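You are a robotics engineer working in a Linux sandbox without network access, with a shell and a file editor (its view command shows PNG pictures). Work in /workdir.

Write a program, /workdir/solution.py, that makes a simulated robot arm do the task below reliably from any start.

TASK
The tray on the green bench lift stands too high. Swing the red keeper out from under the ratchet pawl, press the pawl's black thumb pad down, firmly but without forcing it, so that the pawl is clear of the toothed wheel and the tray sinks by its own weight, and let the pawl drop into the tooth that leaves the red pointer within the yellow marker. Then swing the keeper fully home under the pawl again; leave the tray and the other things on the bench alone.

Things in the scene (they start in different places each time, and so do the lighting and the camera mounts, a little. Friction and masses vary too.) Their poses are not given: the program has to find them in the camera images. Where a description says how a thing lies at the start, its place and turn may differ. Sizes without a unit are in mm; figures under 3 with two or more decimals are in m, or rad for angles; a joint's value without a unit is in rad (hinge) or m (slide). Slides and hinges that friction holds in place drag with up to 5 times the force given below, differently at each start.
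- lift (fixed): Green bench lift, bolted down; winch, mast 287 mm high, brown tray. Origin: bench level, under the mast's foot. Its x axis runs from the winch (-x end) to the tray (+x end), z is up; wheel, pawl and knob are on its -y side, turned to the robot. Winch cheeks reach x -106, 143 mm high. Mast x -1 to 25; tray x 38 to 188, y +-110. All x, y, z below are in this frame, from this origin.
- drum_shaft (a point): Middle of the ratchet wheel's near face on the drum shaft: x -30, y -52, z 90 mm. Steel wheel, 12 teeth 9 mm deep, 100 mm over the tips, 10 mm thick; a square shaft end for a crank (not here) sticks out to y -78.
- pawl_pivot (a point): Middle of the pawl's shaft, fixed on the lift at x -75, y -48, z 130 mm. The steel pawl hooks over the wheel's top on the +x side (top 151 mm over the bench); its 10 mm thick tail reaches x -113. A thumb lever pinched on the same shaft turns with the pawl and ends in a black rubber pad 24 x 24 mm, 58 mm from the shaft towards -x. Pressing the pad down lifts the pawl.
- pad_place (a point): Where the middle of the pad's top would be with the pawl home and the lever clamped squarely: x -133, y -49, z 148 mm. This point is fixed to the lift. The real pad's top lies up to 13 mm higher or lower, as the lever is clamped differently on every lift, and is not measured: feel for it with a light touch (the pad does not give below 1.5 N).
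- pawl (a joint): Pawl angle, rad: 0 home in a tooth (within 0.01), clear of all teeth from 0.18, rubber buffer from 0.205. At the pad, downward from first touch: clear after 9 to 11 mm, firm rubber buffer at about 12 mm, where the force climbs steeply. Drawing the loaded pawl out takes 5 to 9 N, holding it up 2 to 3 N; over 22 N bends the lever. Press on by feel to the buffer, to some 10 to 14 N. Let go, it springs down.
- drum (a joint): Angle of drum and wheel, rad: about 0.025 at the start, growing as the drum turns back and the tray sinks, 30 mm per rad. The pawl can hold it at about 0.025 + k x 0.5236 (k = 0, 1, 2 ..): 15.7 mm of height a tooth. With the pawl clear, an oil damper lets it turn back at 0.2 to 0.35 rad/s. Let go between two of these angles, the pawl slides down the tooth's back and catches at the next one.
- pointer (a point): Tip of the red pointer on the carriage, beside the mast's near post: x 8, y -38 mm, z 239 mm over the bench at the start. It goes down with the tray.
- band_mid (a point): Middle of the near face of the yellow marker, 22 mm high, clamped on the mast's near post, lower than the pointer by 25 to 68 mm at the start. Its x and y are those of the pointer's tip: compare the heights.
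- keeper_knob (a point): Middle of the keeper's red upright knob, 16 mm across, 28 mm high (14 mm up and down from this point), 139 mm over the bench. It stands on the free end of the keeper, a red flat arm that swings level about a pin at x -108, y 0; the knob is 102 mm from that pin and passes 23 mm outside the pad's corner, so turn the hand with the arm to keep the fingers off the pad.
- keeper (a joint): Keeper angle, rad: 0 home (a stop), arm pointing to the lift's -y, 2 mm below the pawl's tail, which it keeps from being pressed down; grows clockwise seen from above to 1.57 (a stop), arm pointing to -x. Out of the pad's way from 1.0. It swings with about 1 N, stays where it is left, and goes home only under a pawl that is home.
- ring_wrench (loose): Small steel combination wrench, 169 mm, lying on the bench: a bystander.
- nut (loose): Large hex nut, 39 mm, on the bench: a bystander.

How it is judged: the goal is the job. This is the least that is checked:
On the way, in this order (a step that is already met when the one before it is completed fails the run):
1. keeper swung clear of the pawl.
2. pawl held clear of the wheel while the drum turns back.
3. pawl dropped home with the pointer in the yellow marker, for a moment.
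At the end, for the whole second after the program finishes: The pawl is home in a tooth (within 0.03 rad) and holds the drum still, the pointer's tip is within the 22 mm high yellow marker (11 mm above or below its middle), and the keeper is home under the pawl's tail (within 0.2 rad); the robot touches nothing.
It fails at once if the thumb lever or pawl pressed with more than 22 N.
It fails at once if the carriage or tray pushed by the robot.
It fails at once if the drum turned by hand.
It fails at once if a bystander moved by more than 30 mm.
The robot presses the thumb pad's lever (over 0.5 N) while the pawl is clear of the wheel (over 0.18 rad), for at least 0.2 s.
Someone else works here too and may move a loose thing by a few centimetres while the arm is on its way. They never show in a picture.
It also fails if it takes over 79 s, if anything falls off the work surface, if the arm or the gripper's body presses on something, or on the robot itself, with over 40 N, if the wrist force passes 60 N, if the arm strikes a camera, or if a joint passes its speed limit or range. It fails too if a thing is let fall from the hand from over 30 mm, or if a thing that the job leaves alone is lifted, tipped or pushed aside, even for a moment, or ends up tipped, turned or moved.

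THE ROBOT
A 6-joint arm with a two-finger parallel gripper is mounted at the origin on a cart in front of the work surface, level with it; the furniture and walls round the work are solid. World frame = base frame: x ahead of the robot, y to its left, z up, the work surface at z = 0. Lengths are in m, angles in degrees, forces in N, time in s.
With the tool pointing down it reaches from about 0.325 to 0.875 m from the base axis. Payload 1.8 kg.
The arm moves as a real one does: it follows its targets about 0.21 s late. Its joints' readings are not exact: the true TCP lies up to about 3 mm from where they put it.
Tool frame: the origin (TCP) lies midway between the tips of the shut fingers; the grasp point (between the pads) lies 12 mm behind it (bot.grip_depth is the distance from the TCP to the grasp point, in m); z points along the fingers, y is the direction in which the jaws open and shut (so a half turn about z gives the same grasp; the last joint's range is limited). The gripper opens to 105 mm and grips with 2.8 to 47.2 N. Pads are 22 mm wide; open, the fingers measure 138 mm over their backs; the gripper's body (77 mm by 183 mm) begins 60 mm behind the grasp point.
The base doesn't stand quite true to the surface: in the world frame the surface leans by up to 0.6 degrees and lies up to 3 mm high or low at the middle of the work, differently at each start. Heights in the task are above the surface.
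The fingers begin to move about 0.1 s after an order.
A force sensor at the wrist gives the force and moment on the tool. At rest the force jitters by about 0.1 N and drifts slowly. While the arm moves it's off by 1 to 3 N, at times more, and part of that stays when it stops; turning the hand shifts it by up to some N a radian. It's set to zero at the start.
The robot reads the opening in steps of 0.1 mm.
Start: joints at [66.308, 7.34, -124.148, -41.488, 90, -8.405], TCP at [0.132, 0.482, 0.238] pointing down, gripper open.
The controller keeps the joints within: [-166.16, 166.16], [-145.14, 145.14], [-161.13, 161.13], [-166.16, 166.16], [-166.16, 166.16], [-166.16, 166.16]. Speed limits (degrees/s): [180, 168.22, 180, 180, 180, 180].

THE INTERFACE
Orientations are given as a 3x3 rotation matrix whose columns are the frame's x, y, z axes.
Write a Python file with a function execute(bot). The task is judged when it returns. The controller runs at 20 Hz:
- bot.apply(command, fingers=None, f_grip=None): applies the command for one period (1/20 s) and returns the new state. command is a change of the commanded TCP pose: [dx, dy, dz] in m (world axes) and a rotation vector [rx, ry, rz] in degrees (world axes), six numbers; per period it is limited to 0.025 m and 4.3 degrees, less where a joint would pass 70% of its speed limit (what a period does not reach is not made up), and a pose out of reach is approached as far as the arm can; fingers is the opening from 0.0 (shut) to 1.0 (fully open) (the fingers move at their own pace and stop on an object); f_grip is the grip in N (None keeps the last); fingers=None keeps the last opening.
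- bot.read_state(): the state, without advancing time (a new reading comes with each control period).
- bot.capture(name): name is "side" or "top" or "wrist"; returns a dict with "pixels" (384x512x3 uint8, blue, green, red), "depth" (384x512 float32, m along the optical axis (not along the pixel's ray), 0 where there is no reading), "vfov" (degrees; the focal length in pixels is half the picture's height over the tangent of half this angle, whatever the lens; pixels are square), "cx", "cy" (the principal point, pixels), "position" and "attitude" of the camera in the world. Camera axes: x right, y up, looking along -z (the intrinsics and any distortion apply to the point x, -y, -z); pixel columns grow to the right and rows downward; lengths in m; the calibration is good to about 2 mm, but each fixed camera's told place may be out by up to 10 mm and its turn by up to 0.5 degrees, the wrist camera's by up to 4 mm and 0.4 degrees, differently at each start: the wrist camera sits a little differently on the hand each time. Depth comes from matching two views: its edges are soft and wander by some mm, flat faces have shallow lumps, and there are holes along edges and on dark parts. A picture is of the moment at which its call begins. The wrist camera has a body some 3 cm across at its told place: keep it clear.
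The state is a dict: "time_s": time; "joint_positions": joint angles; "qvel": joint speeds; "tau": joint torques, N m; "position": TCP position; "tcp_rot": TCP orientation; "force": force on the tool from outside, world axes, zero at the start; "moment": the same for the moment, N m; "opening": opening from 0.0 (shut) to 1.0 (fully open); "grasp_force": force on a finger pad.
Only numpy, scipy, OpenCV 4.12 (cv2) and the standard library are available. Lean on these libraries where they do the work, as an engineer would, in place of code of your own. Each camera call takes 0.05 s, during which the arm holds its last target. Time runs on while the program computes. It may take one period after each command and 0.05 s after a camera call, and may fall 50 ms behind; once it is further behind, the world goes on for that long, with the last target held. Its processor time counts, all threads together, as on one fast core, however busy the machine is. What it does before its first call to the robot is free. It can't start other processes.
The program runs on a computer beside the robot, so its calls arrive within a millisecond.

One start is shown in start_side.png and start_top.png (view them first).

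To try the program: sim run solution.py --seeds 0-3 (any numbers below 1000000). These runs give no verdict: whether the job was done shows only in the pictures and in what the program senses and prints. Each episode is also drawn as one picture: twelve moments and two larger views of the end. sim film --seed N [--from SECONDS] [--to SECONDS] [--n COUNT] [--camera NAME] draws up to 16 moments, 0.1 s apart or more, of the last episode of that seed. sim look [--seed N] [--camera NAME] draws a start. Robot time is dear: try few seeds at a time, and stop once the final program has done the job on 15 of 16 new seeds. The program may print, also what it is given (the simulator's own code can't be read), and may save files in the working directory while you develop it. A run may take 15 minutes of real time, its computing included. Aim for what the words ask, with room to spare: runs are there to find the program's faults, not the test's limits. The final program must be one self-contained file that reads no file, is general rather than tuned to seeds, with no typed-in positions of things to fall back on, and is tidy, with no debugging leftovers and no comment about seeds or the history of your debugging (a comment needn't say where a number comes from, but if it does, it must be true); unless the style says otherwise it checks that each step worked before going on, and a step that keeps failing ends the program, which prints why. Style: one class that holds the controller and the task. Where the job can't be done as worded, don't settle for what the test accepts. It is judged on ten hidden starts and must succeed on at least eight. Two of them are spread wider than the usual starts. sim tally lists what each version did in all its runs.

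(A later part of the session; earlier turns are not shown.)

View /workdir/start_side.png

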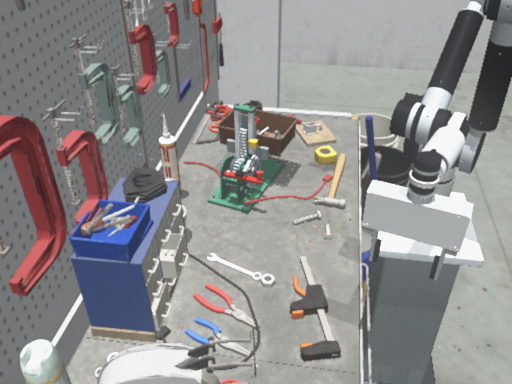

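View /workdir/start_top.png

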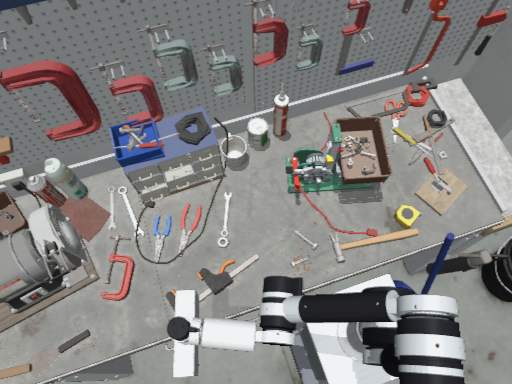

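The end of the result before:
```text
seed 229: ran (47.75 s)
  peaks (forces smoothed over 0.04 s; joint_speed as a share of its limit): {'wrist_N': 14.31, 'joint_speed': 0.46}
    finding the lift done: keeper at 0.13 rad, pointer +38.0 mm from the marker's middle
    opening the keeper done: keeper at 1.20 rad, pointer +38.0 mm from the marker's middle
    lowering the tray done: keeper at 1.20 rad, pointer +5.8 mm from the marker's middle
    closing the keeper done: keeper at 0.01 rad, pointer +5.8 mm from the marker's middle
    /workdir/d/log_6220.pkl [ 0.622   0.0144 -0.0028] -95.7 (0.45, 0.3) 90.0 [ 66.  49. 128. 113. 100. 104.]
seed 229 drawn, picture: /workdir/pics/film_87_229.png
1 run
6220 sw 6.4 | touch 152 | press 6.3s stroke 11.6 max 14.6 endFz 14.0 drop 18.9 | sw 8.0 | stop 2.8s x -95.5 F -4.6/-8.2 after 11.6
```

```bash
cd /workdir; for r in 300-303 304-307 308-311 312-315; do sim run solution.py --seeds $r > r.txt; grep -v -e printed -e drawn -e "opening the keeper done" -e "finding the lift done" r.txt; grep -q -e failed -e stopped -e Stopping r.txt && break; done; sim tally | tail -4
python3 - <<'E'
import cv2,glob,numpy as np
I=[cv2.resize(cv2.imread(f)[675:1000,150:600],(450,325)) for f in sorted(glob.glob('pics/film_*_3[01]?.png'),key=lambda f:f[-7:])]
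cv2.imwrite('o.png',np.vstack([np.hstack(I[i:i+4]) for i in range(0,len(I),4)]))
E
cat solution.py
```

View /workdir/o.png

```text
seed 300: ran (51.4 s)
  peaks (forces smoothed over 0.04 s; joint_speed as a share of its limit): {'wrist_N': 14.16, 'joint_speed': 0.48}
    lowering the tray done: keeper at 1.16 rad, pointer +0.5 mm from the marker's middle
    closing the keeper done: keeper at 0.01 rad, pointer +0.5 mm from the marker's middle
seed 301: ran (50.0 s)
  peaks (forces smoothed over 0.04 s; joint_speed as a share of its limit): {'wrist_N': 17.22, 'joint_speed': 0.5}
    lowering the tray done: keeper at 1.16 rad, pointer +0.8 mm from the marker's middle
    closing the keeper done: keeper at 0.00 rad, pointer +0.8 mm from the marker's middle
seed 302: ran (52.8 s)
  peaks (forces smoothed over 0.04 s; joint_speed as a share of its limit): {'wrist_N': 15.49, 'joint_speed': 0.46}
    lowering the tray done: keeper at 1.16 rad, pointer -6.1 mm from the marker's middle
    closing the keeper done: keeper at -0.01 rad, pointer -6.1 mm from the marker's middle
seed 303: ran (48.25 s)
  peaks (forces smoothed over 0.04 s; joint_speed as a share of its limit): {'wrist_N': 14.36, 'joint_speed': 0.47}
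    lowering the tray done: keeper at 1.16 rad, pointer +2.5 mm from the marker's middle
    closing the keeper done: keeper at 0.00 rad, pointer +2.5 mm from the marker's middle
4 run
seed 304: ran (51.45 s)
  peaks (forces smoothed over 0.04 s; joint_speed as a share of its limit): {'wrist_N': 15.53, 'joint_speed': 0.5}
    lowering the tray done: keeper at 1.16 rad, pointer +3.3 mm from the marker's middle
    closing the keeper done: keeper at 0.00 rad, pointer +3.3 mm from the marker's middle
seed 305: ran (52.2 s)
  peaks (forces smoothed over 0.04 s; joint_speed as a share of its limit): {'wrist_N': 13.41, 'joint_speed': 0.48}
    lowering the tray done: keeper at 1.16 rad, pointer +2.3 mm from the marker's middle
    closing the keeper done: keeper at -0.00 rad, pointer +2.3 mm from the marker's middle
seed 306: ran (54.6 s)
  peaks (forces smoothed over 0.04 s; joint_speed as a share of its limit): {'wrist_N': 13.92, 'joint_speed': 0.51}
    lowering the tray done: keeper at 1.16 rad, pointer +2.3 mm from the marker's middle
    closing the keeper done: keeper at 0.00 rad, pointer +2.3 mm from the marker's middle
seed 307: ran (49.05 s)
  peaks (forces smoothed over 0.04 s; joint_speed as a share of its limit): {'wrist_N': 14.17, 'joint_speed': 0.49}
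    lowering the tray done: keeper at 1.16 rad, pointer -4.9 mm from the marker's middle
    closing the keeper done: keeper at 0.01 rad, pointer -4.9 mm from the marker's middle
4 run
seed 308: ran (49.3 s)
  peaks (forces smoothed over 0.04 s; joint_speed as a share of its limit): {'wrist_N': 13.84, 'joint_speed': 0.47}
    lowering the tray done: keeper at 1.16 rad, pointer -1.4 mm from the marker's middle
    closing the keeper done: keeper at -0.00 rad, pointer -1.4 mm from the marker's middle
seed 309: ran (53.85 s)
  peaks (forces smoothed over 0.04 s; joint_speed as a share of its limit): {'wrist_N': 14.06, 'joint_speed': 0.49}
    lowering the tray done: keeper at 1.16 rad, pointer -1.2 mm from the marker's middle
    closing the keeper done: keeper at 0.00 rad, pointer -1.2 mm from the marker's middle
seed 310: ran (50.0 s)
  peaks (forces smoothed over 0.04 s; joint_speed as a share of its limit): {'wrist_N': 14.48, 'joint_speed': 0.47}
    lowering the tray done: keeper at 1.16 rad, pointer +2.4 mm from the marker's middle
    closing the keeper done: keeper at 0.00 rad, pointer +2.4 mm from the marker's middle
seed 311: ran (47.25 s)
  peaks (forces smoothed over 0.04 s; joint_speed as a share of its limit): {'wrist_N': 16.54, 'joint_speed': 0.49}
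    lowering the tray done: keeper at 1.15 rad, pointer -5.6 mm from the marker's middle
    closing the keeper done: keeper at -0.01 rad, pointer -5.6 mm from the marker's middle
4 run
seed 312: ran (55.4 s)
  peaks (forces smoothed over 0.04 s; joint_speed as a share of its limit): {'wrist_N': 14.45, 'joint_speed': 0.47}
    lowering the tray done: keeper at 1.16 rad, pointer +5.3 mm from the marker's middle
    closing the keeper done: keeper at -0.00 rad, pointer +5.3 mm from the marker's middle
seed 313: ran (50.1 s)
  peaks (forces smoothed over 0.04 s; joint_speed as a share of its limit): {'wrist_N': 13.65, 'joint_speed': 0.47}
    lowering the tray done: keeper at 1.15 rad, pointer +1.1 mm from the marker's middle
    closing the keeper done: keeper at -0.00 rad, pointer +1.1 mm from the marker's middle
seed 314: ran (55.0 s)
  peaks (forces smoothed over 0.04 s; joint_speed as a share of its limit): {'wrist_N': 14.01, 'joint_speed': 0.47}
    lowering the tray done: keeper at 1.16 rad, pointer -5.8 mm from the marker's middle
    closing the keeper done: keeper at 0.00 rad, pointer -5.8 mm from the marker's middle
seed 315: ran (51.7 s)
  peaks (forces smoothed over 0.04 s; joint_speed as a share of its limit): {'wrist_N': 16.82, 'joint_speed': 0.47}
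    lowering the tray done: keeper at 1.16 rad, pointer +1.9 mm from the marker's middle
    closing the keeper done: keeper at 0.00 rad, pointer +1.9 mm from the marker's middle
4 run
version 9, scan.py: 42 runs, on seeds 5,112,200-239; peak wrist force 0 N, highest fall 0 mm, largest shift of a thing to be left alone 0 mm
version 10, dbg.py: 4 runs, on seeds 112,205,213,229; peak wrist force 16 N, highest fall 0 mm, largest shift of a thing to be left alone 0 mm
version 11, dbg.py: 1 runs, on seeds 229; peak wrist force 14 N, highest fall 0 mm, largest shift of a thing to be left alone 0 mm
version 12, solution.py as it stands: 16 runs, on seeds 300-315; peak wrist force 17 N, highest fall 0 mm, largest shift of a thing to be left alone 0 mm
"""Lower the bench lift's tray by its ratchet until the pointer is in the marker.

Lengths are in m, angles in rad and forces in N. Places on the lift are given in
the lift's own frame, whose pose is found in the camera pictures.
"""
from itertools import product

import cv2
import numpy as np
from scipy.optimize import minimize_scalar
from scipy.spatial.transform import Rotation


class LiftLowering:
    """Controller and task.

    A step that fails raises RuntimeError and is tried again. A pose that the arm
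    cannot take raises ValueError, which ends the program where it stands.
    """

    PERIOD = 0.05
    FULL_OPENING = 0.105
    JOINT_RANGE = np.array([166.16, 145.14, 161.13, 166.16, 166.16, 166.16])  # degrees
    ATTEMPTS = 3

    # Boxes round the gripper's body and the wrist camera: middle and half size, tool frame.
    HAND_BOXES = (((0.0, 0.0, -0.105), (0.039, 0.092, 0.034)),
                  ((0.074, 0.0, -0.153), (0.02, 0.02, 0.02)))
    WANTED_CLEARANCE = 0.03

    # The lift's geometry.
    MAST_TOP = np.array([0.012, 0.0, 0.287])
    PIN = np.array([-0.108, 0.0, 0.127])
    PAD = np.array([-0.133, -0.049, 0.148])
    PAWL_PIVOT = np.array([-0.075, -0.048, 0.130])
    PAD_SPREAD = 0.013
    PAD_STROKE = 0.012
    KEEPER_LENGTH = 0.102
    KNOB_TOP = 0.153
    KNOB_WIDTH = 0.016
    MARKER = np.array([0.008, -0.038, 0.192])  # middle of the range it is clamped in
    MARKER_OUTER_Y = -0.046                    # outer edge of the yellow clamp
    MARKER_HALF_HEIGHT = 0.011
    POINTER_TOP_OVER_TIP = 0.006
    TOOTH = 0.0157                             # tray travel per tooth

    # Handling the keeper and the pad.
    FORK_OPENING = 0.038    # the fingers straddle the knob and push it without gripping
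    FORK_HEIGHT = 0.136
    FORK_RAISE = 0.005      # on the way out, when a leaning hand's lower finger pushes
    HOVER_HEIGHT = 0.180
    KEEPER_OPEN = 1.17
    KEEPER_CLEAR = 1.06
    KEEPER_HOME = 0.07
    PRESS_FORCE = 12.0      # along the pad's arc
    PRESS_LIMIT = 16.0      # in all directions together
    PRESS_GAIN = 6e-5       # m per N and control step
    SENSOR_BIAS = 1.5       # side forces up to this are ignored
    PRESS_OFFSET = -0.008   # in x, keeps the wide fingertips off the pad's inner edge

    # Wrist camera views: TCP place, heading of the tool's x axis, tilt.
    GAUGE_VIEW = ((-0.125, -0.100, 0.340), np.radians(215), np.radians(22))
    CROSS_VIEW = ((-0.105, -0.050, 0.245), np.pi, 0.0)
    KEEPER_VIEW = ((-0.125, -0.105, 0.245), np.pi / 2, 0.0)

    # Colours: OpenCV hue, its tolerance, least saturation.
    RED, YELLOW, GREEN = (179, 6, 130), (25, 8, 120), (76, 12, 60)

    def __init__(self, bot):
        self.bot = bot
        self.state = bot.read_state()
        self.target = np.array(self.state["position"])
        self.target_rot = np.array(self.state["tcp_rot"])
        self.origin = None                # the lift's origin in the world
        self.axes = None                  # the lift's orientation in the world
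        self.mast_from_top = None         # the mast's top where the top camera puts it
        self.scene = None                 # top picture taken with the arm out of the way
        self.camera_error = np.zeros(3)   # of the wrist camera's told place, tool frame
        self.fork_lean = None             # of the hand at the keeper's open end
        self.press_heading = None         # of the hand on the pad
        self.keeper = None                # last keeper angle seen
        self.gap = None                   # last height seen of pointer over marker's middle

    # ------------------------------------------------------------------ motion

    @staticmethod
    def turn(axis, angle):
        return Rotation.from_euler(axis, angle).as_matrix()

    def pose(self, place, heading, tilt=0.0):
        """World pose of the downward hand, from a place and heading in the lift's frame."""
        rot = self.turn("z", heading) @ self.turn("x", np.pi) @ self.turn("y", -tilt)
        return self.origin + self.axes @ place, self.axes @ rot

    def command(self, position, rot, opening=None):
        """Make the given pose the target and let one period pass."""
        spin = Rotation.from_matrix(rot @ self.target_rot.T).as_rotvec(degrees=True)
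        fingers = None if opening is None else opening / self.FULL_OPENING
        self.state = self.bot.apply(np.r_[position - self.target, spin], fingers)
        self.target, self.target_rot = position, rot
        at_limit = np.any(abs(self.state["joint_positions"]) > self.JOINT_RANGE - 2.0)
        if at_limit and np.linalg.norm(self.state["position"] - position) > 0.03:
            raise ValueError("a joint is at the end of its range")

    def hold(self, seconds):
        """Keep the target and return the mean wrist force meanwhile."""
        forces = []
        for _ in range(round(seconds / self.PERIOD)):
            self.command(self.target, self.target_rot)
            forces.append(self.state["force"])
        return np.mean(forces, axis=0)

    def ramp(self, seconds):
        """Shares of a way, one per period, with a gentle start and stop."""
        count = int(np.ceil(seconds / self.PERIOD))
        return (1 - np.cos(np.pi * np.arange(1, count + 1) / count)) / 2

    def move(self, position, rot, opening=None, speed=0.2, max_force=15.0, settle=0.4):
        """Go straight to a pose; back out to the start if something is in the way."""
        start, start_rot, tare = self.target, self.target_rot, self.state["force"]
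        spin = Rotation.from_matrix(rot @ start_rot.T).as_rotvec()
        seconds = max(np.linalg.norm(position - start) / speed, np.linalg.norm(spin) / 0.9, 0.5)
        path = [(start + share * (position - start),
                 Rotation.from_rotvec(share * spin).as_matrix() @ start_rot)
                for share in self.ramp(seconds)]
        for done, waypoint in enumerate(path):
            self.command(*waypoint, opening)
            if np.linalg.norm(self.state["force"] - tare) > max_force:
                for earlier in reversed(path[:done]):
                    self.command(*earlier)
                raise RuntimeError("the hand met something in its way")
        if settle:
            self.hold(settle)
            if np.linalg.norm(self.state["position"] - position) > 0.008:
                raise ValueError("the arm did not reach its target")

    def rise(self, height):
        """Lift the hand straight up to at least this height over the bench."""
        way = self.origin[2] + height - self.target[2]
        if way > 0.001:
            self.move(self.target + [0, 0, way], self.target_rot, speed=0.07,
                      max_force=np.inf, settle=0)

    def await_opening(self, opening):
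        for _ in range(40):
            if abs(self.state["opening"] * self.FULL_OPENING - opening) < 0.002:
                return
            self.command(self.target, self.target_rot, opening)
        raise RuntimeError("the fingers did not reach their opening")

    # ------------------------------------------------------------------ vision

    @staticmethod
    def cloud(picture):
        """World point of each pixel; NaN where there is no depth."""
        depth = np.where(picture["depth"] > 0, picture["depth"], np.nan)
        rows, cols = depth.shape
        focal = rows / 2 / np.tan(np.radians(picture["vfov"]) / 2)
        right = (np.arange(cols) - picture["cx"]) / focal
        up = (picture["cy"] - np.arange(rows)[:, None]) / focal
        local = np.dstack([right * depth, up * depth, -depth])
        return cv2.transform(local, np.column_stack([picture["attitude"], picture["position"]]))

    def wrist_cloud(self, picture):
        """Points of a wrist picture in the lift's frame."""
        position = picture["position"] - picture["tool"] @ self.camera_error
        return self.cloud({**picture, "position": (position - self.origin) @ self.axes,
                           "attitude": self.axes.T @ picture["attitude"]})

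    def top_cloud(self, picture):
        """Points of a top picture in the lift's frame."""
        position = (picture["position"] - self.mast_from_top) @ self.axes + self.MAST_TOP
        return self.cloud({**picture, "position": position,
                           "attitude": self.axes.T @ picture["attitude"]})

    @staticmethod
    def coloured(picture, colour):
        hue, tolerance, saturation = colour
        hsv = cv2.cvtColor(picture["pixels"], cv2.COLOR_BGR2HSV).astype(np.int16)
        return ((abs((hsv[..., 0] - hue + 90) % 180 - 90) <= tolerance)
                & (hsv[..., 1] >= saturation) & (hsv[..., 2] >= 35))

    @staticmethod
    def blobs(mask, points, least, most):
        """Valid points of each connected region of a size between the given pixel counts."""
        count, labels, stats, _ = cv2.connectedComponentsWithStats(
            mask.astype(np.uint8), connectivity=4)
        for label in range(1, count):
            if least <= stats[label, cv2.CC_STAT_AREA] <= most:
                blob = points[(labels == label) & np.isfinite(points[..., 2])]
                if len(blob):
                    yield blob

    @staticmethod
    def top_face(points, name):
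        """Middle of the highest face among the points."""
        if len(points) < 15:
            raise RuntimeError(f"cannot see the {name}")
< truncated lines 271-301 >
...)
        return self.top_face(points[on_arc], "keeper's knob")

    def marker_points(self, picture):
        points = self.wrist_cloud(picture)[self.coloured(picture, self.YELLOW)]
        points = points[np.all(abs(points - self.MARKER) < [0.04, 0.05, 0.06], axis=1)]
        if len(points) < 100:
            raise RuntimeError("cannot see the yellow marker")
        return points

    def read_keeper(self, picture):
        arm = self.find_knob(picture) - self.PIN
        self.keeper = np.arctan2(-arm[0], -arm[1])

    def read_gauge(self, picture):
        marker = self.top_face(self.marker_points(picture), "marker")[2] - self.MARKER_HALF_HEIGHT
        red = self.wrist_cloud(picture)[self.coloured(picture, self.RED)]
        beside_post = np.all(abs(red - self.MARKER) < [0.045, 0.02, 0.075], axis=1)
        tip = self.top_face(red[beside_post], "pointer")[2] - self.POINTER_TOP_OVER_TIP
        self.gap = tip - marker

    def tray_height(self):
        """Height of the tray's floor, as the top camera sees it past the arm."""
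        x, y, z = cv2.split(self.top_cloud(self.bot.capture("top")))
        floor = z[(x > 0.07) & (x < 0.165) & (abs(y) < 0.085) & (z < 0.2)]
        if len(floor) < 100:
            raise RuntimeError("cannot see the tray's floor")
        return np.median(floor)

    # ------------------------------------------------------------ finding the lift

    def find_roughly(self):
        """Top camera: the mast's green cap gives the place, the red keeper the turn."""
        picture = self.bot.capture("top")
        points = self.cloud(picture)
        height = points[..., 2]
        green = self.coloured(picture, self.GREEN) & (abs(height - self.MAST_TOP[2]) < 0.04)
        red = points[self.coloured(picture, self.RED) & (abs(height - self.PIN[2]) < 0.04)]
        arm_middle = self.PIN - [0, self.KEEPER_LENGTH / 2, 0]
        best = 0.0
        for blob in self.blobs(green, points, 15, 600):
            cap = blob.mean(axis=0)
            for yaw in np.radians(np.arange(-150, -29)):  # the knob's side faces the robot
                axes = self.turn("z", yaw)
                off = (red - cap) @ axes + self.MAST_TOP - arm_middle
                beyond = np.maximum(abs(off[:, 1]) - self.KEEPER_LENGTH / 2, 0)
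                score = np.exp(-(off[:, 0] ** 2 + beyond ** 2) / 0.02 ** 2).sum()
                if score > best:
                    best, self.mast_from_top, self.axes = score, cap, axes
        if best < 15:
            raise RuntimeError("the top camera shows no green mast with a red keeper")
        self.origin = (self.mast_from_top - self.axes @ self.MAST_TOP) * [1, 1, 0]
        self.scene = picture

    def find_lift(self):
        """Fix the lift's frame by pin, knob and marker, then read the keeper and the gauge."""
        if self.scene is None:
            self.find_roughly()
        self.rise(self.GAUGE_VIEW[0][2])
        gauge = self.look_at_gauge()
        cross = self.look(self.CROSS_VIEW)
        pin_across = self.find_pin(cross)
        above = self.look(self.KEEPER_VIEW)

        # The camera's mounting error turns with the hand, while the pin stays put.
        turned = self.axes.T @ (cross["tool"] - above["tool"])
        shift = pin_across - self.find_pin(above)
        self.camera_error[:2] += np.linalg.solve(turned[:2, :2], shift[:2])

        self.origin += self.axes @ (self.find_pin(above) - self.PIN)
        self.origin[2] += self.find_knob(above)[2] - self.KNOB_TOP
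        pin = self.origin + self.axes @ self.PIN
        marker = self.marker_points(gauge) - self.PIN
        yaw = minimize_scalar(
            lambda a: (np.percentile(marker @ self.turn("z", a)[:, 1], 5) - self.MARKER_OUTER_Y) ** 2,
            bounds=(-0.4, 0.4), method="bounded").x
        self.axes = self.axes @ self.turn("z", yaw)
        self.origin = pin - self.axes @ self.PIN
        self.read_keeper(above)
        self.read_gauge(gauge)
        self.plan_hand()

    # ------------------------------------------------------------ room for the hand

    def obstacles(self):
        """Points on what stands tall near the keeper, thinned and rid of stray readings."""
        points = self.top_cloud(self.scene).reshape(-1, 3)
        near = np.linalg.norm((points - self.PIN)[:, :2], axis=1) < 0.26
        points = points[near & (points[:, 2] > 0.185) & (points[:, 2] < 0.4)]
        _, cell, counts = np.unique(np.floor(points / 0.012), axis=0,
                                    return_inverse=True, return_counts=True)
        sums = np.column_stack([np.bincount(cell.ravel(), values) for values in points.T])
        seen = (sums / counts[:, None])[counts >= 3]
        mast_edge = np.linspace([-0.01, self.MARKER_OUTER_Y, 0.16],
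                                [-0.01, self.MARKER_OUTER_Y, self.MAST_TOP[2]], 10)
        return self.origin + np.vstack([seen, mast_edge]) @ self.axes.T

    def clearance(self, pose, obstacles):
        local = (obstacles - pose[0]) @ pose[1]
        return min(np.linalg.norm(np.maximum(abs(local - middle) - half, 0), axis=1).min()
                   for middle, half in self.HAND_BOXES)

    def plan_hand(self):
        """Choose the plainest ways to hold the hand that keep it off the surroundings."""
        obstacles = self.obstacles()
        arc = np.linspace(0.3, self.KEEPER_OPEN + self.fork_play, 9)

        def roomiest(options, poses, name):
            rooms = [min(self.clearance(pose, obstacles) for pose in poses(option))
                     for option in options]
            if max(rooms) < 0.002:
                raise RuntimeError(f"there is no room for the hand at the {name}")
            return options[np.argmax(np.minimum(rooms, self.WANTED_CLEARANCE))]

        leans = sorted(product((0.0, 0.15, 0.3, 0.45), (0.0, 0.15, 0.3)), key=np.linalg.norm)
        self.fork_lean = roomiest(
            leans, lambda lean: [self.fork_pose(angle, lean=lean) for angle in arc], "keeper")
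        lowest = self.PAD + [self.PRESS_OFFSET, 0, -self.PAD_SPREAD - self.PAD_STROKE]
        self.press_heading = roomiest(
            np.radians([90, 105, 120, 135]), lambda heading: [self.pose(lowest, heading)], "pad")

    # -------------------------------------------------------------- the keeper

    def fork_pose(self, angle, height=FORK_HEIGHT, lean=None):
        """Hand pose whose fingers straddle the knob at this keeper angle.

        At the home end the hand is upright, its long body turned away from the marker.
        Further out it leans about the knob, by angles about the lift's x and y axes.
        """
        place = (self.PIN[0] - self.KEEPER_LENGTH * np.sin(angle),
                 self.PIN[1] - self.KEEPER_LENGTH * np.cos(angle), height)
        position, rot = self.pose(place, np.pi / 2 - 0.25 - 0.75 * angle)
        full_lean = self.axes[:, :2] @ (lean or self.fork_lean)
        tilt = Rotation.from_rotvec(np.interp(angle, [0.15, 0.9], [0, 1]) * full_lean).as_matrix()
        contact = np.array([0, 0, 0.007])
        return position + contact - tilt @ contact, tilt @ rot

    @property
    def fork_play(self):
        """Angle through which the centred fork turns before a finger meets the knob."""
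        return (self.FORK_OPENING - self.KNOB_WIDTH) / 2 / self.KEEPER_LENGTH

    def straddle_knob(self, height=FORK_HEIGHT):
        self.move(*self.fork_pose(self.keeper, self.HOVER_HEIGHT), self.FORK_OPENING)
        self.await_opening(self.FORK_OPENING)
        self.move(*self.fork_pose(self.keeper, height), speed=0.04, max_force=7.0, settle=0.3)

    def swing(self, start, end, height=FORK_HEIGHT):
        """Carry the fork along the knob's arc; if it jams, ease off and return False."""
        tare = self.state["force"]
        for share in self.ramp(max(abs(end - start) / 0.4, 0.4)):
            angle = start + share * (end - start)
            self.command(*self.fork_pose(angle, height))
            if np.linalg.norm(self.state["force"] - tare) > 14.0:
                back = angle - np.sign(end - start) * 2 * self.fork_play
                self.move(*self.fork_pose(back, height), max_force=np.inf)
                return False
        return True

    def push_to_stop(self, start):
        """Push the knob slowly homeward until the force climbs, then let go of it."""
        resistance = []
        for angle in np.arange(start, -self.fork_play - 0.07, -0.06 * self.PERIOD):
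            self.command(*self.fork_pose(angle))
            resistance.append(-self.state["force"] @ self.axes[:, 0])
            if len(resistance) > 18 and resistance[-1] > np.median(resistance[8:]) + 3.0:
                break
        self.move(*self.fork_pose(angle + self.fork_play), max_force=np.inf, settle=0)

    def open_keeper(self):
        height = self.FORK_HEIGHT + self.FORK_RAISE
        end = self.KEEPER_OPEN + self.fork_play
        self.straddle_knob(height)
        if self.swing(self.keeper, end, height):
            self.swing(end, self.KEEPER_OPEN, height)
        self.rise(self.HOVER_HEIGHT)
        self.read_keeper(self.look(self.KEEPER_VIEW))
        if self.keeper < self.KEEPER_CLEAR:
            raise RuntimeError(f"the keeper opened only to {self.keeper:.2f} rad")

    def close_keeper(self):
        # Going by this view also turns the hand through the middle of the wrist's range.
        self.read_keeper(self.look(self.KEEPER_VIEW, self.FORK_OPENING))
        self.straddle_knob()
        near_home = 0.15 - self.fork_play
        if self.keeper <= near_home or self.swing(self.keeper, near_home):
            self.push_to_stop(near_home)
        self.rise(self.HOVER_HEIGHT)
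        self.read_keeper(self.look(self.KEEPER_VIEW))
        if self.keeper > self.KEEPER_HOME:
            raise RuntimeError(f"the keeper stopped {self.keeper:.2f} rad short of home")

    # ---------------------------------------------------------------- the pawl

    def touch_pad(self):
        """Lower the shut fingers until they feel the pad; return the force of the free hand."""
        tare = self.hold(0.2)
        while self.target[2] - self.origin[2] > self.PAD[2] - self.PAD_SPREAD - 0.012:
            self.command(self.target - [0, 0, 0.005 * self.PERIOD], self.target_rot)
            if self.state["force"][2] - tare[2] > 1.5:
                return tare
            tare += 0.1 * (self.state["force"] - tare)
        raise RuntimeError("did not feel the thumb pad")

    def press_until(self, release_height, tare):
        """Press the pad along its arc to the buffer until the tray is down to a height.

        The hand yields sideways, so that friction on the rubber does not load the lever.
        """
        yielded = np.zeros(3)
        lowest = self.target[2] - self.PAD_STROKE - 0.010
        mark_height, mark_time = np.inf, self.state["time_s"]
        while (height := self.tray_height()) > release_height:
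            if height < mark_height - 0.004:
                mark_height, mark_time = height, self.state["time_s"]
            elif self.state["time_s"] - mark_time > 12.0:
                raise RuntimeError("the tray does not sink")
            force = (self.bot.read_state()["force"] - tare) @ self.axes
            if np.linalg.norm(force) > self.PRESS_LIMIT + 3.0:
                raise RuntimeError("the pad takes too much force")
            if self.target[2] < lowest:
                raise RuntimeError("did not feel the pawl's buffer")
            lever = (self.target - self.origin) @ self.axes - self.PAWL_PIVOT
            along = np.array([-lever[2], 0.0, lever[0]]) / np.hypot(lever[0], lever[2])
            pressing = -force @ along
            spare = min(self.PRESS_FORCE - pressing, self.PRESS_LIMIT - np.linalg.norm(force))
            advance = np.clip(self.PRESS_GAIN * spare, -0.0003, 0.0003) * along
            sideways = force + pressing * along
            sideways -= np.clip(sideways, -self.SENSOR_BIAS, self.SENSOR_BIAS)
            sidestep = np.clip(self.PRESS_GAIN * sideways, -0.003 - yielded, 0.003 - yielded)
            yielded += sidestep
            self.command(self.target + self.axes @ (advance + sidestep), self.target_rot)

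    def lower_tray(self):
        """Let the tray down by the number of teeth that best centres the pointer."""
        if self.gap is None:
            self.read_settled_gauge()
        teeth = round(self.gap / self.TOOTH)
        if teeth > 0:
            above_pad = self.PAD + [self.PRESS_OFFSET, 0, self.PAD_SPREAD + 0.007]
            self.move(*self.pose(above_pad + [0, 0, 0.025], self.press_heading), 0.0, settle=0)
            self.await_opening(0.0)
            self.move(*self.pose(above_pad, self.press_heading))
            start = np.mean([self.tray_height() for _ in range(4)])
            self.gap = None  # unknown again until it has been read
            try:
                # Letting go early on the last tooth's back allows for the arm's lag.
                self.press_until(start - (teeth - 0.7) * self.TOOTH, self.touch_pad())
            except RuntimeError as reason:
                print(f"letting go of the pad: {reason}")
            self.rise(self.HOVER_HEIGHT + 0.02)
            self.read_settled_gauge()
        if abs(self.gap) > self.MARKER_HALF_HEIGHT - 0.001:
            raise RuntimeError(f"the pointer is {1000 * self.gap:+.0f} mm from the marker's middle")

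    def read_settled_gauge(self):
        """Read the gauge once the pawl holds the drum still."""
        self.read_gauge(self.look_at_gauge())
        for _ in range(4):
            before = self.gap
            self.read_gauge(self.look_at_gauge())
            if abs(self.gap - before) < 0.002:
                return
        raise RuntimeError("the pawl does not hold the drum")

    # ---------------------------------------------------------------- the task

    def attempt(self, name, step):
        """Try a step until its own check passes; return whether it did."""
        for _ in range(self.ATTEMPTS):
            try:
                step()
            except RuntimeError as reason:
                print(f"{name} failed: {reason}")
                if self.origin is not None:
                    self.rise(self.HOVER_HEIGHT)
            else:
                print(f"{name} done: keeper at {self.keeper:.2f} rad, "
                      f"pointer {1000 * self.gap:+.1f} mm from the marker's middle")
                return True
        print(f"Stopping: {name} keeps failing.")
        return False

    def run(self):
        steps = (("finding the lift", self.find_lift),
                 ("opening the keeper", self.open_keeper),
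                 ("lowering the tray", self.lower_tray),
                 ("closing the keeper", self.close_keeper))
        try:
            for name, step in steps:
                if not self.attempt(name, step):
                    return
        except ValueError as reason:
            print(f"Stopping: {reason}.")


def execute(bot):
    LiftLowering(bot).run()
```

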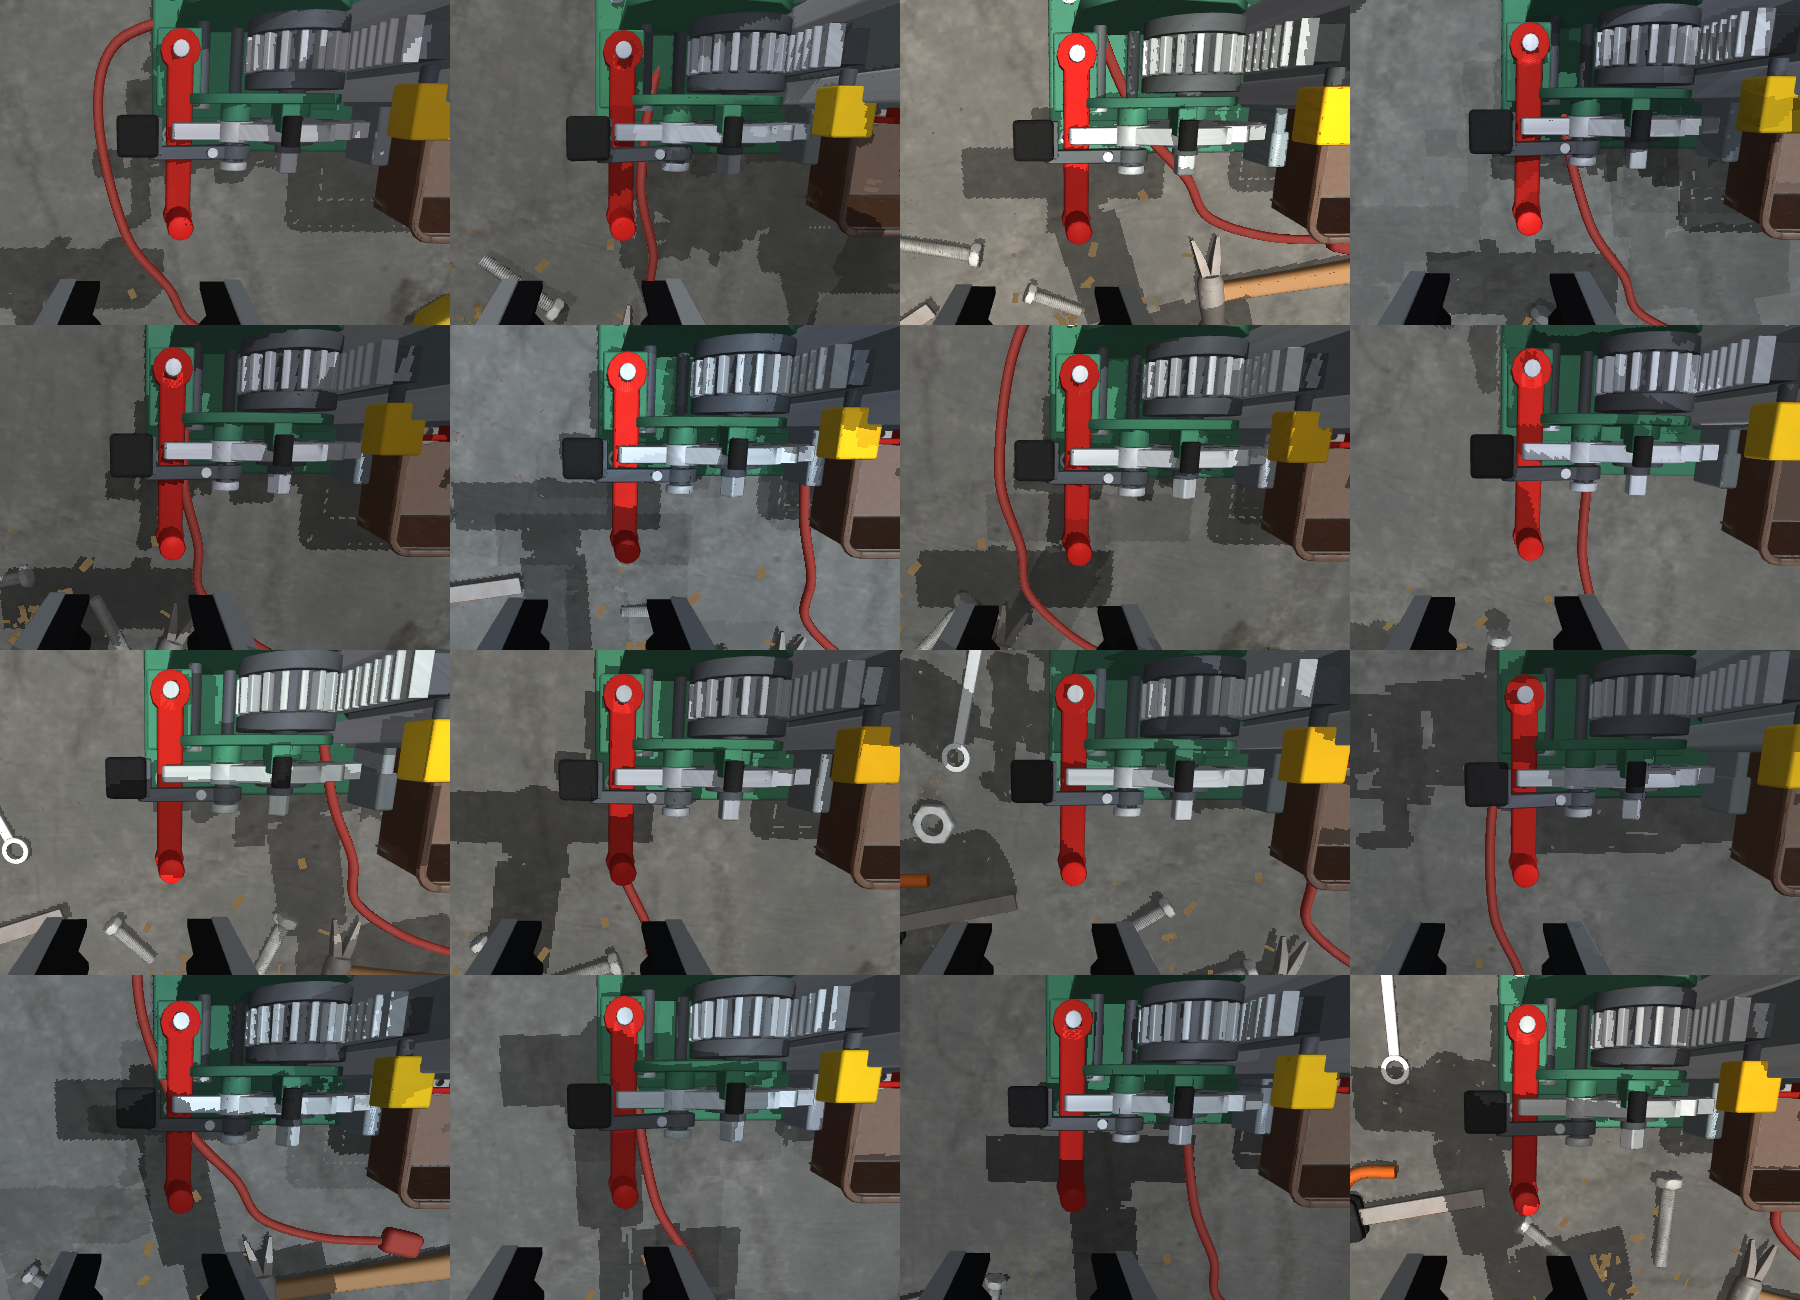

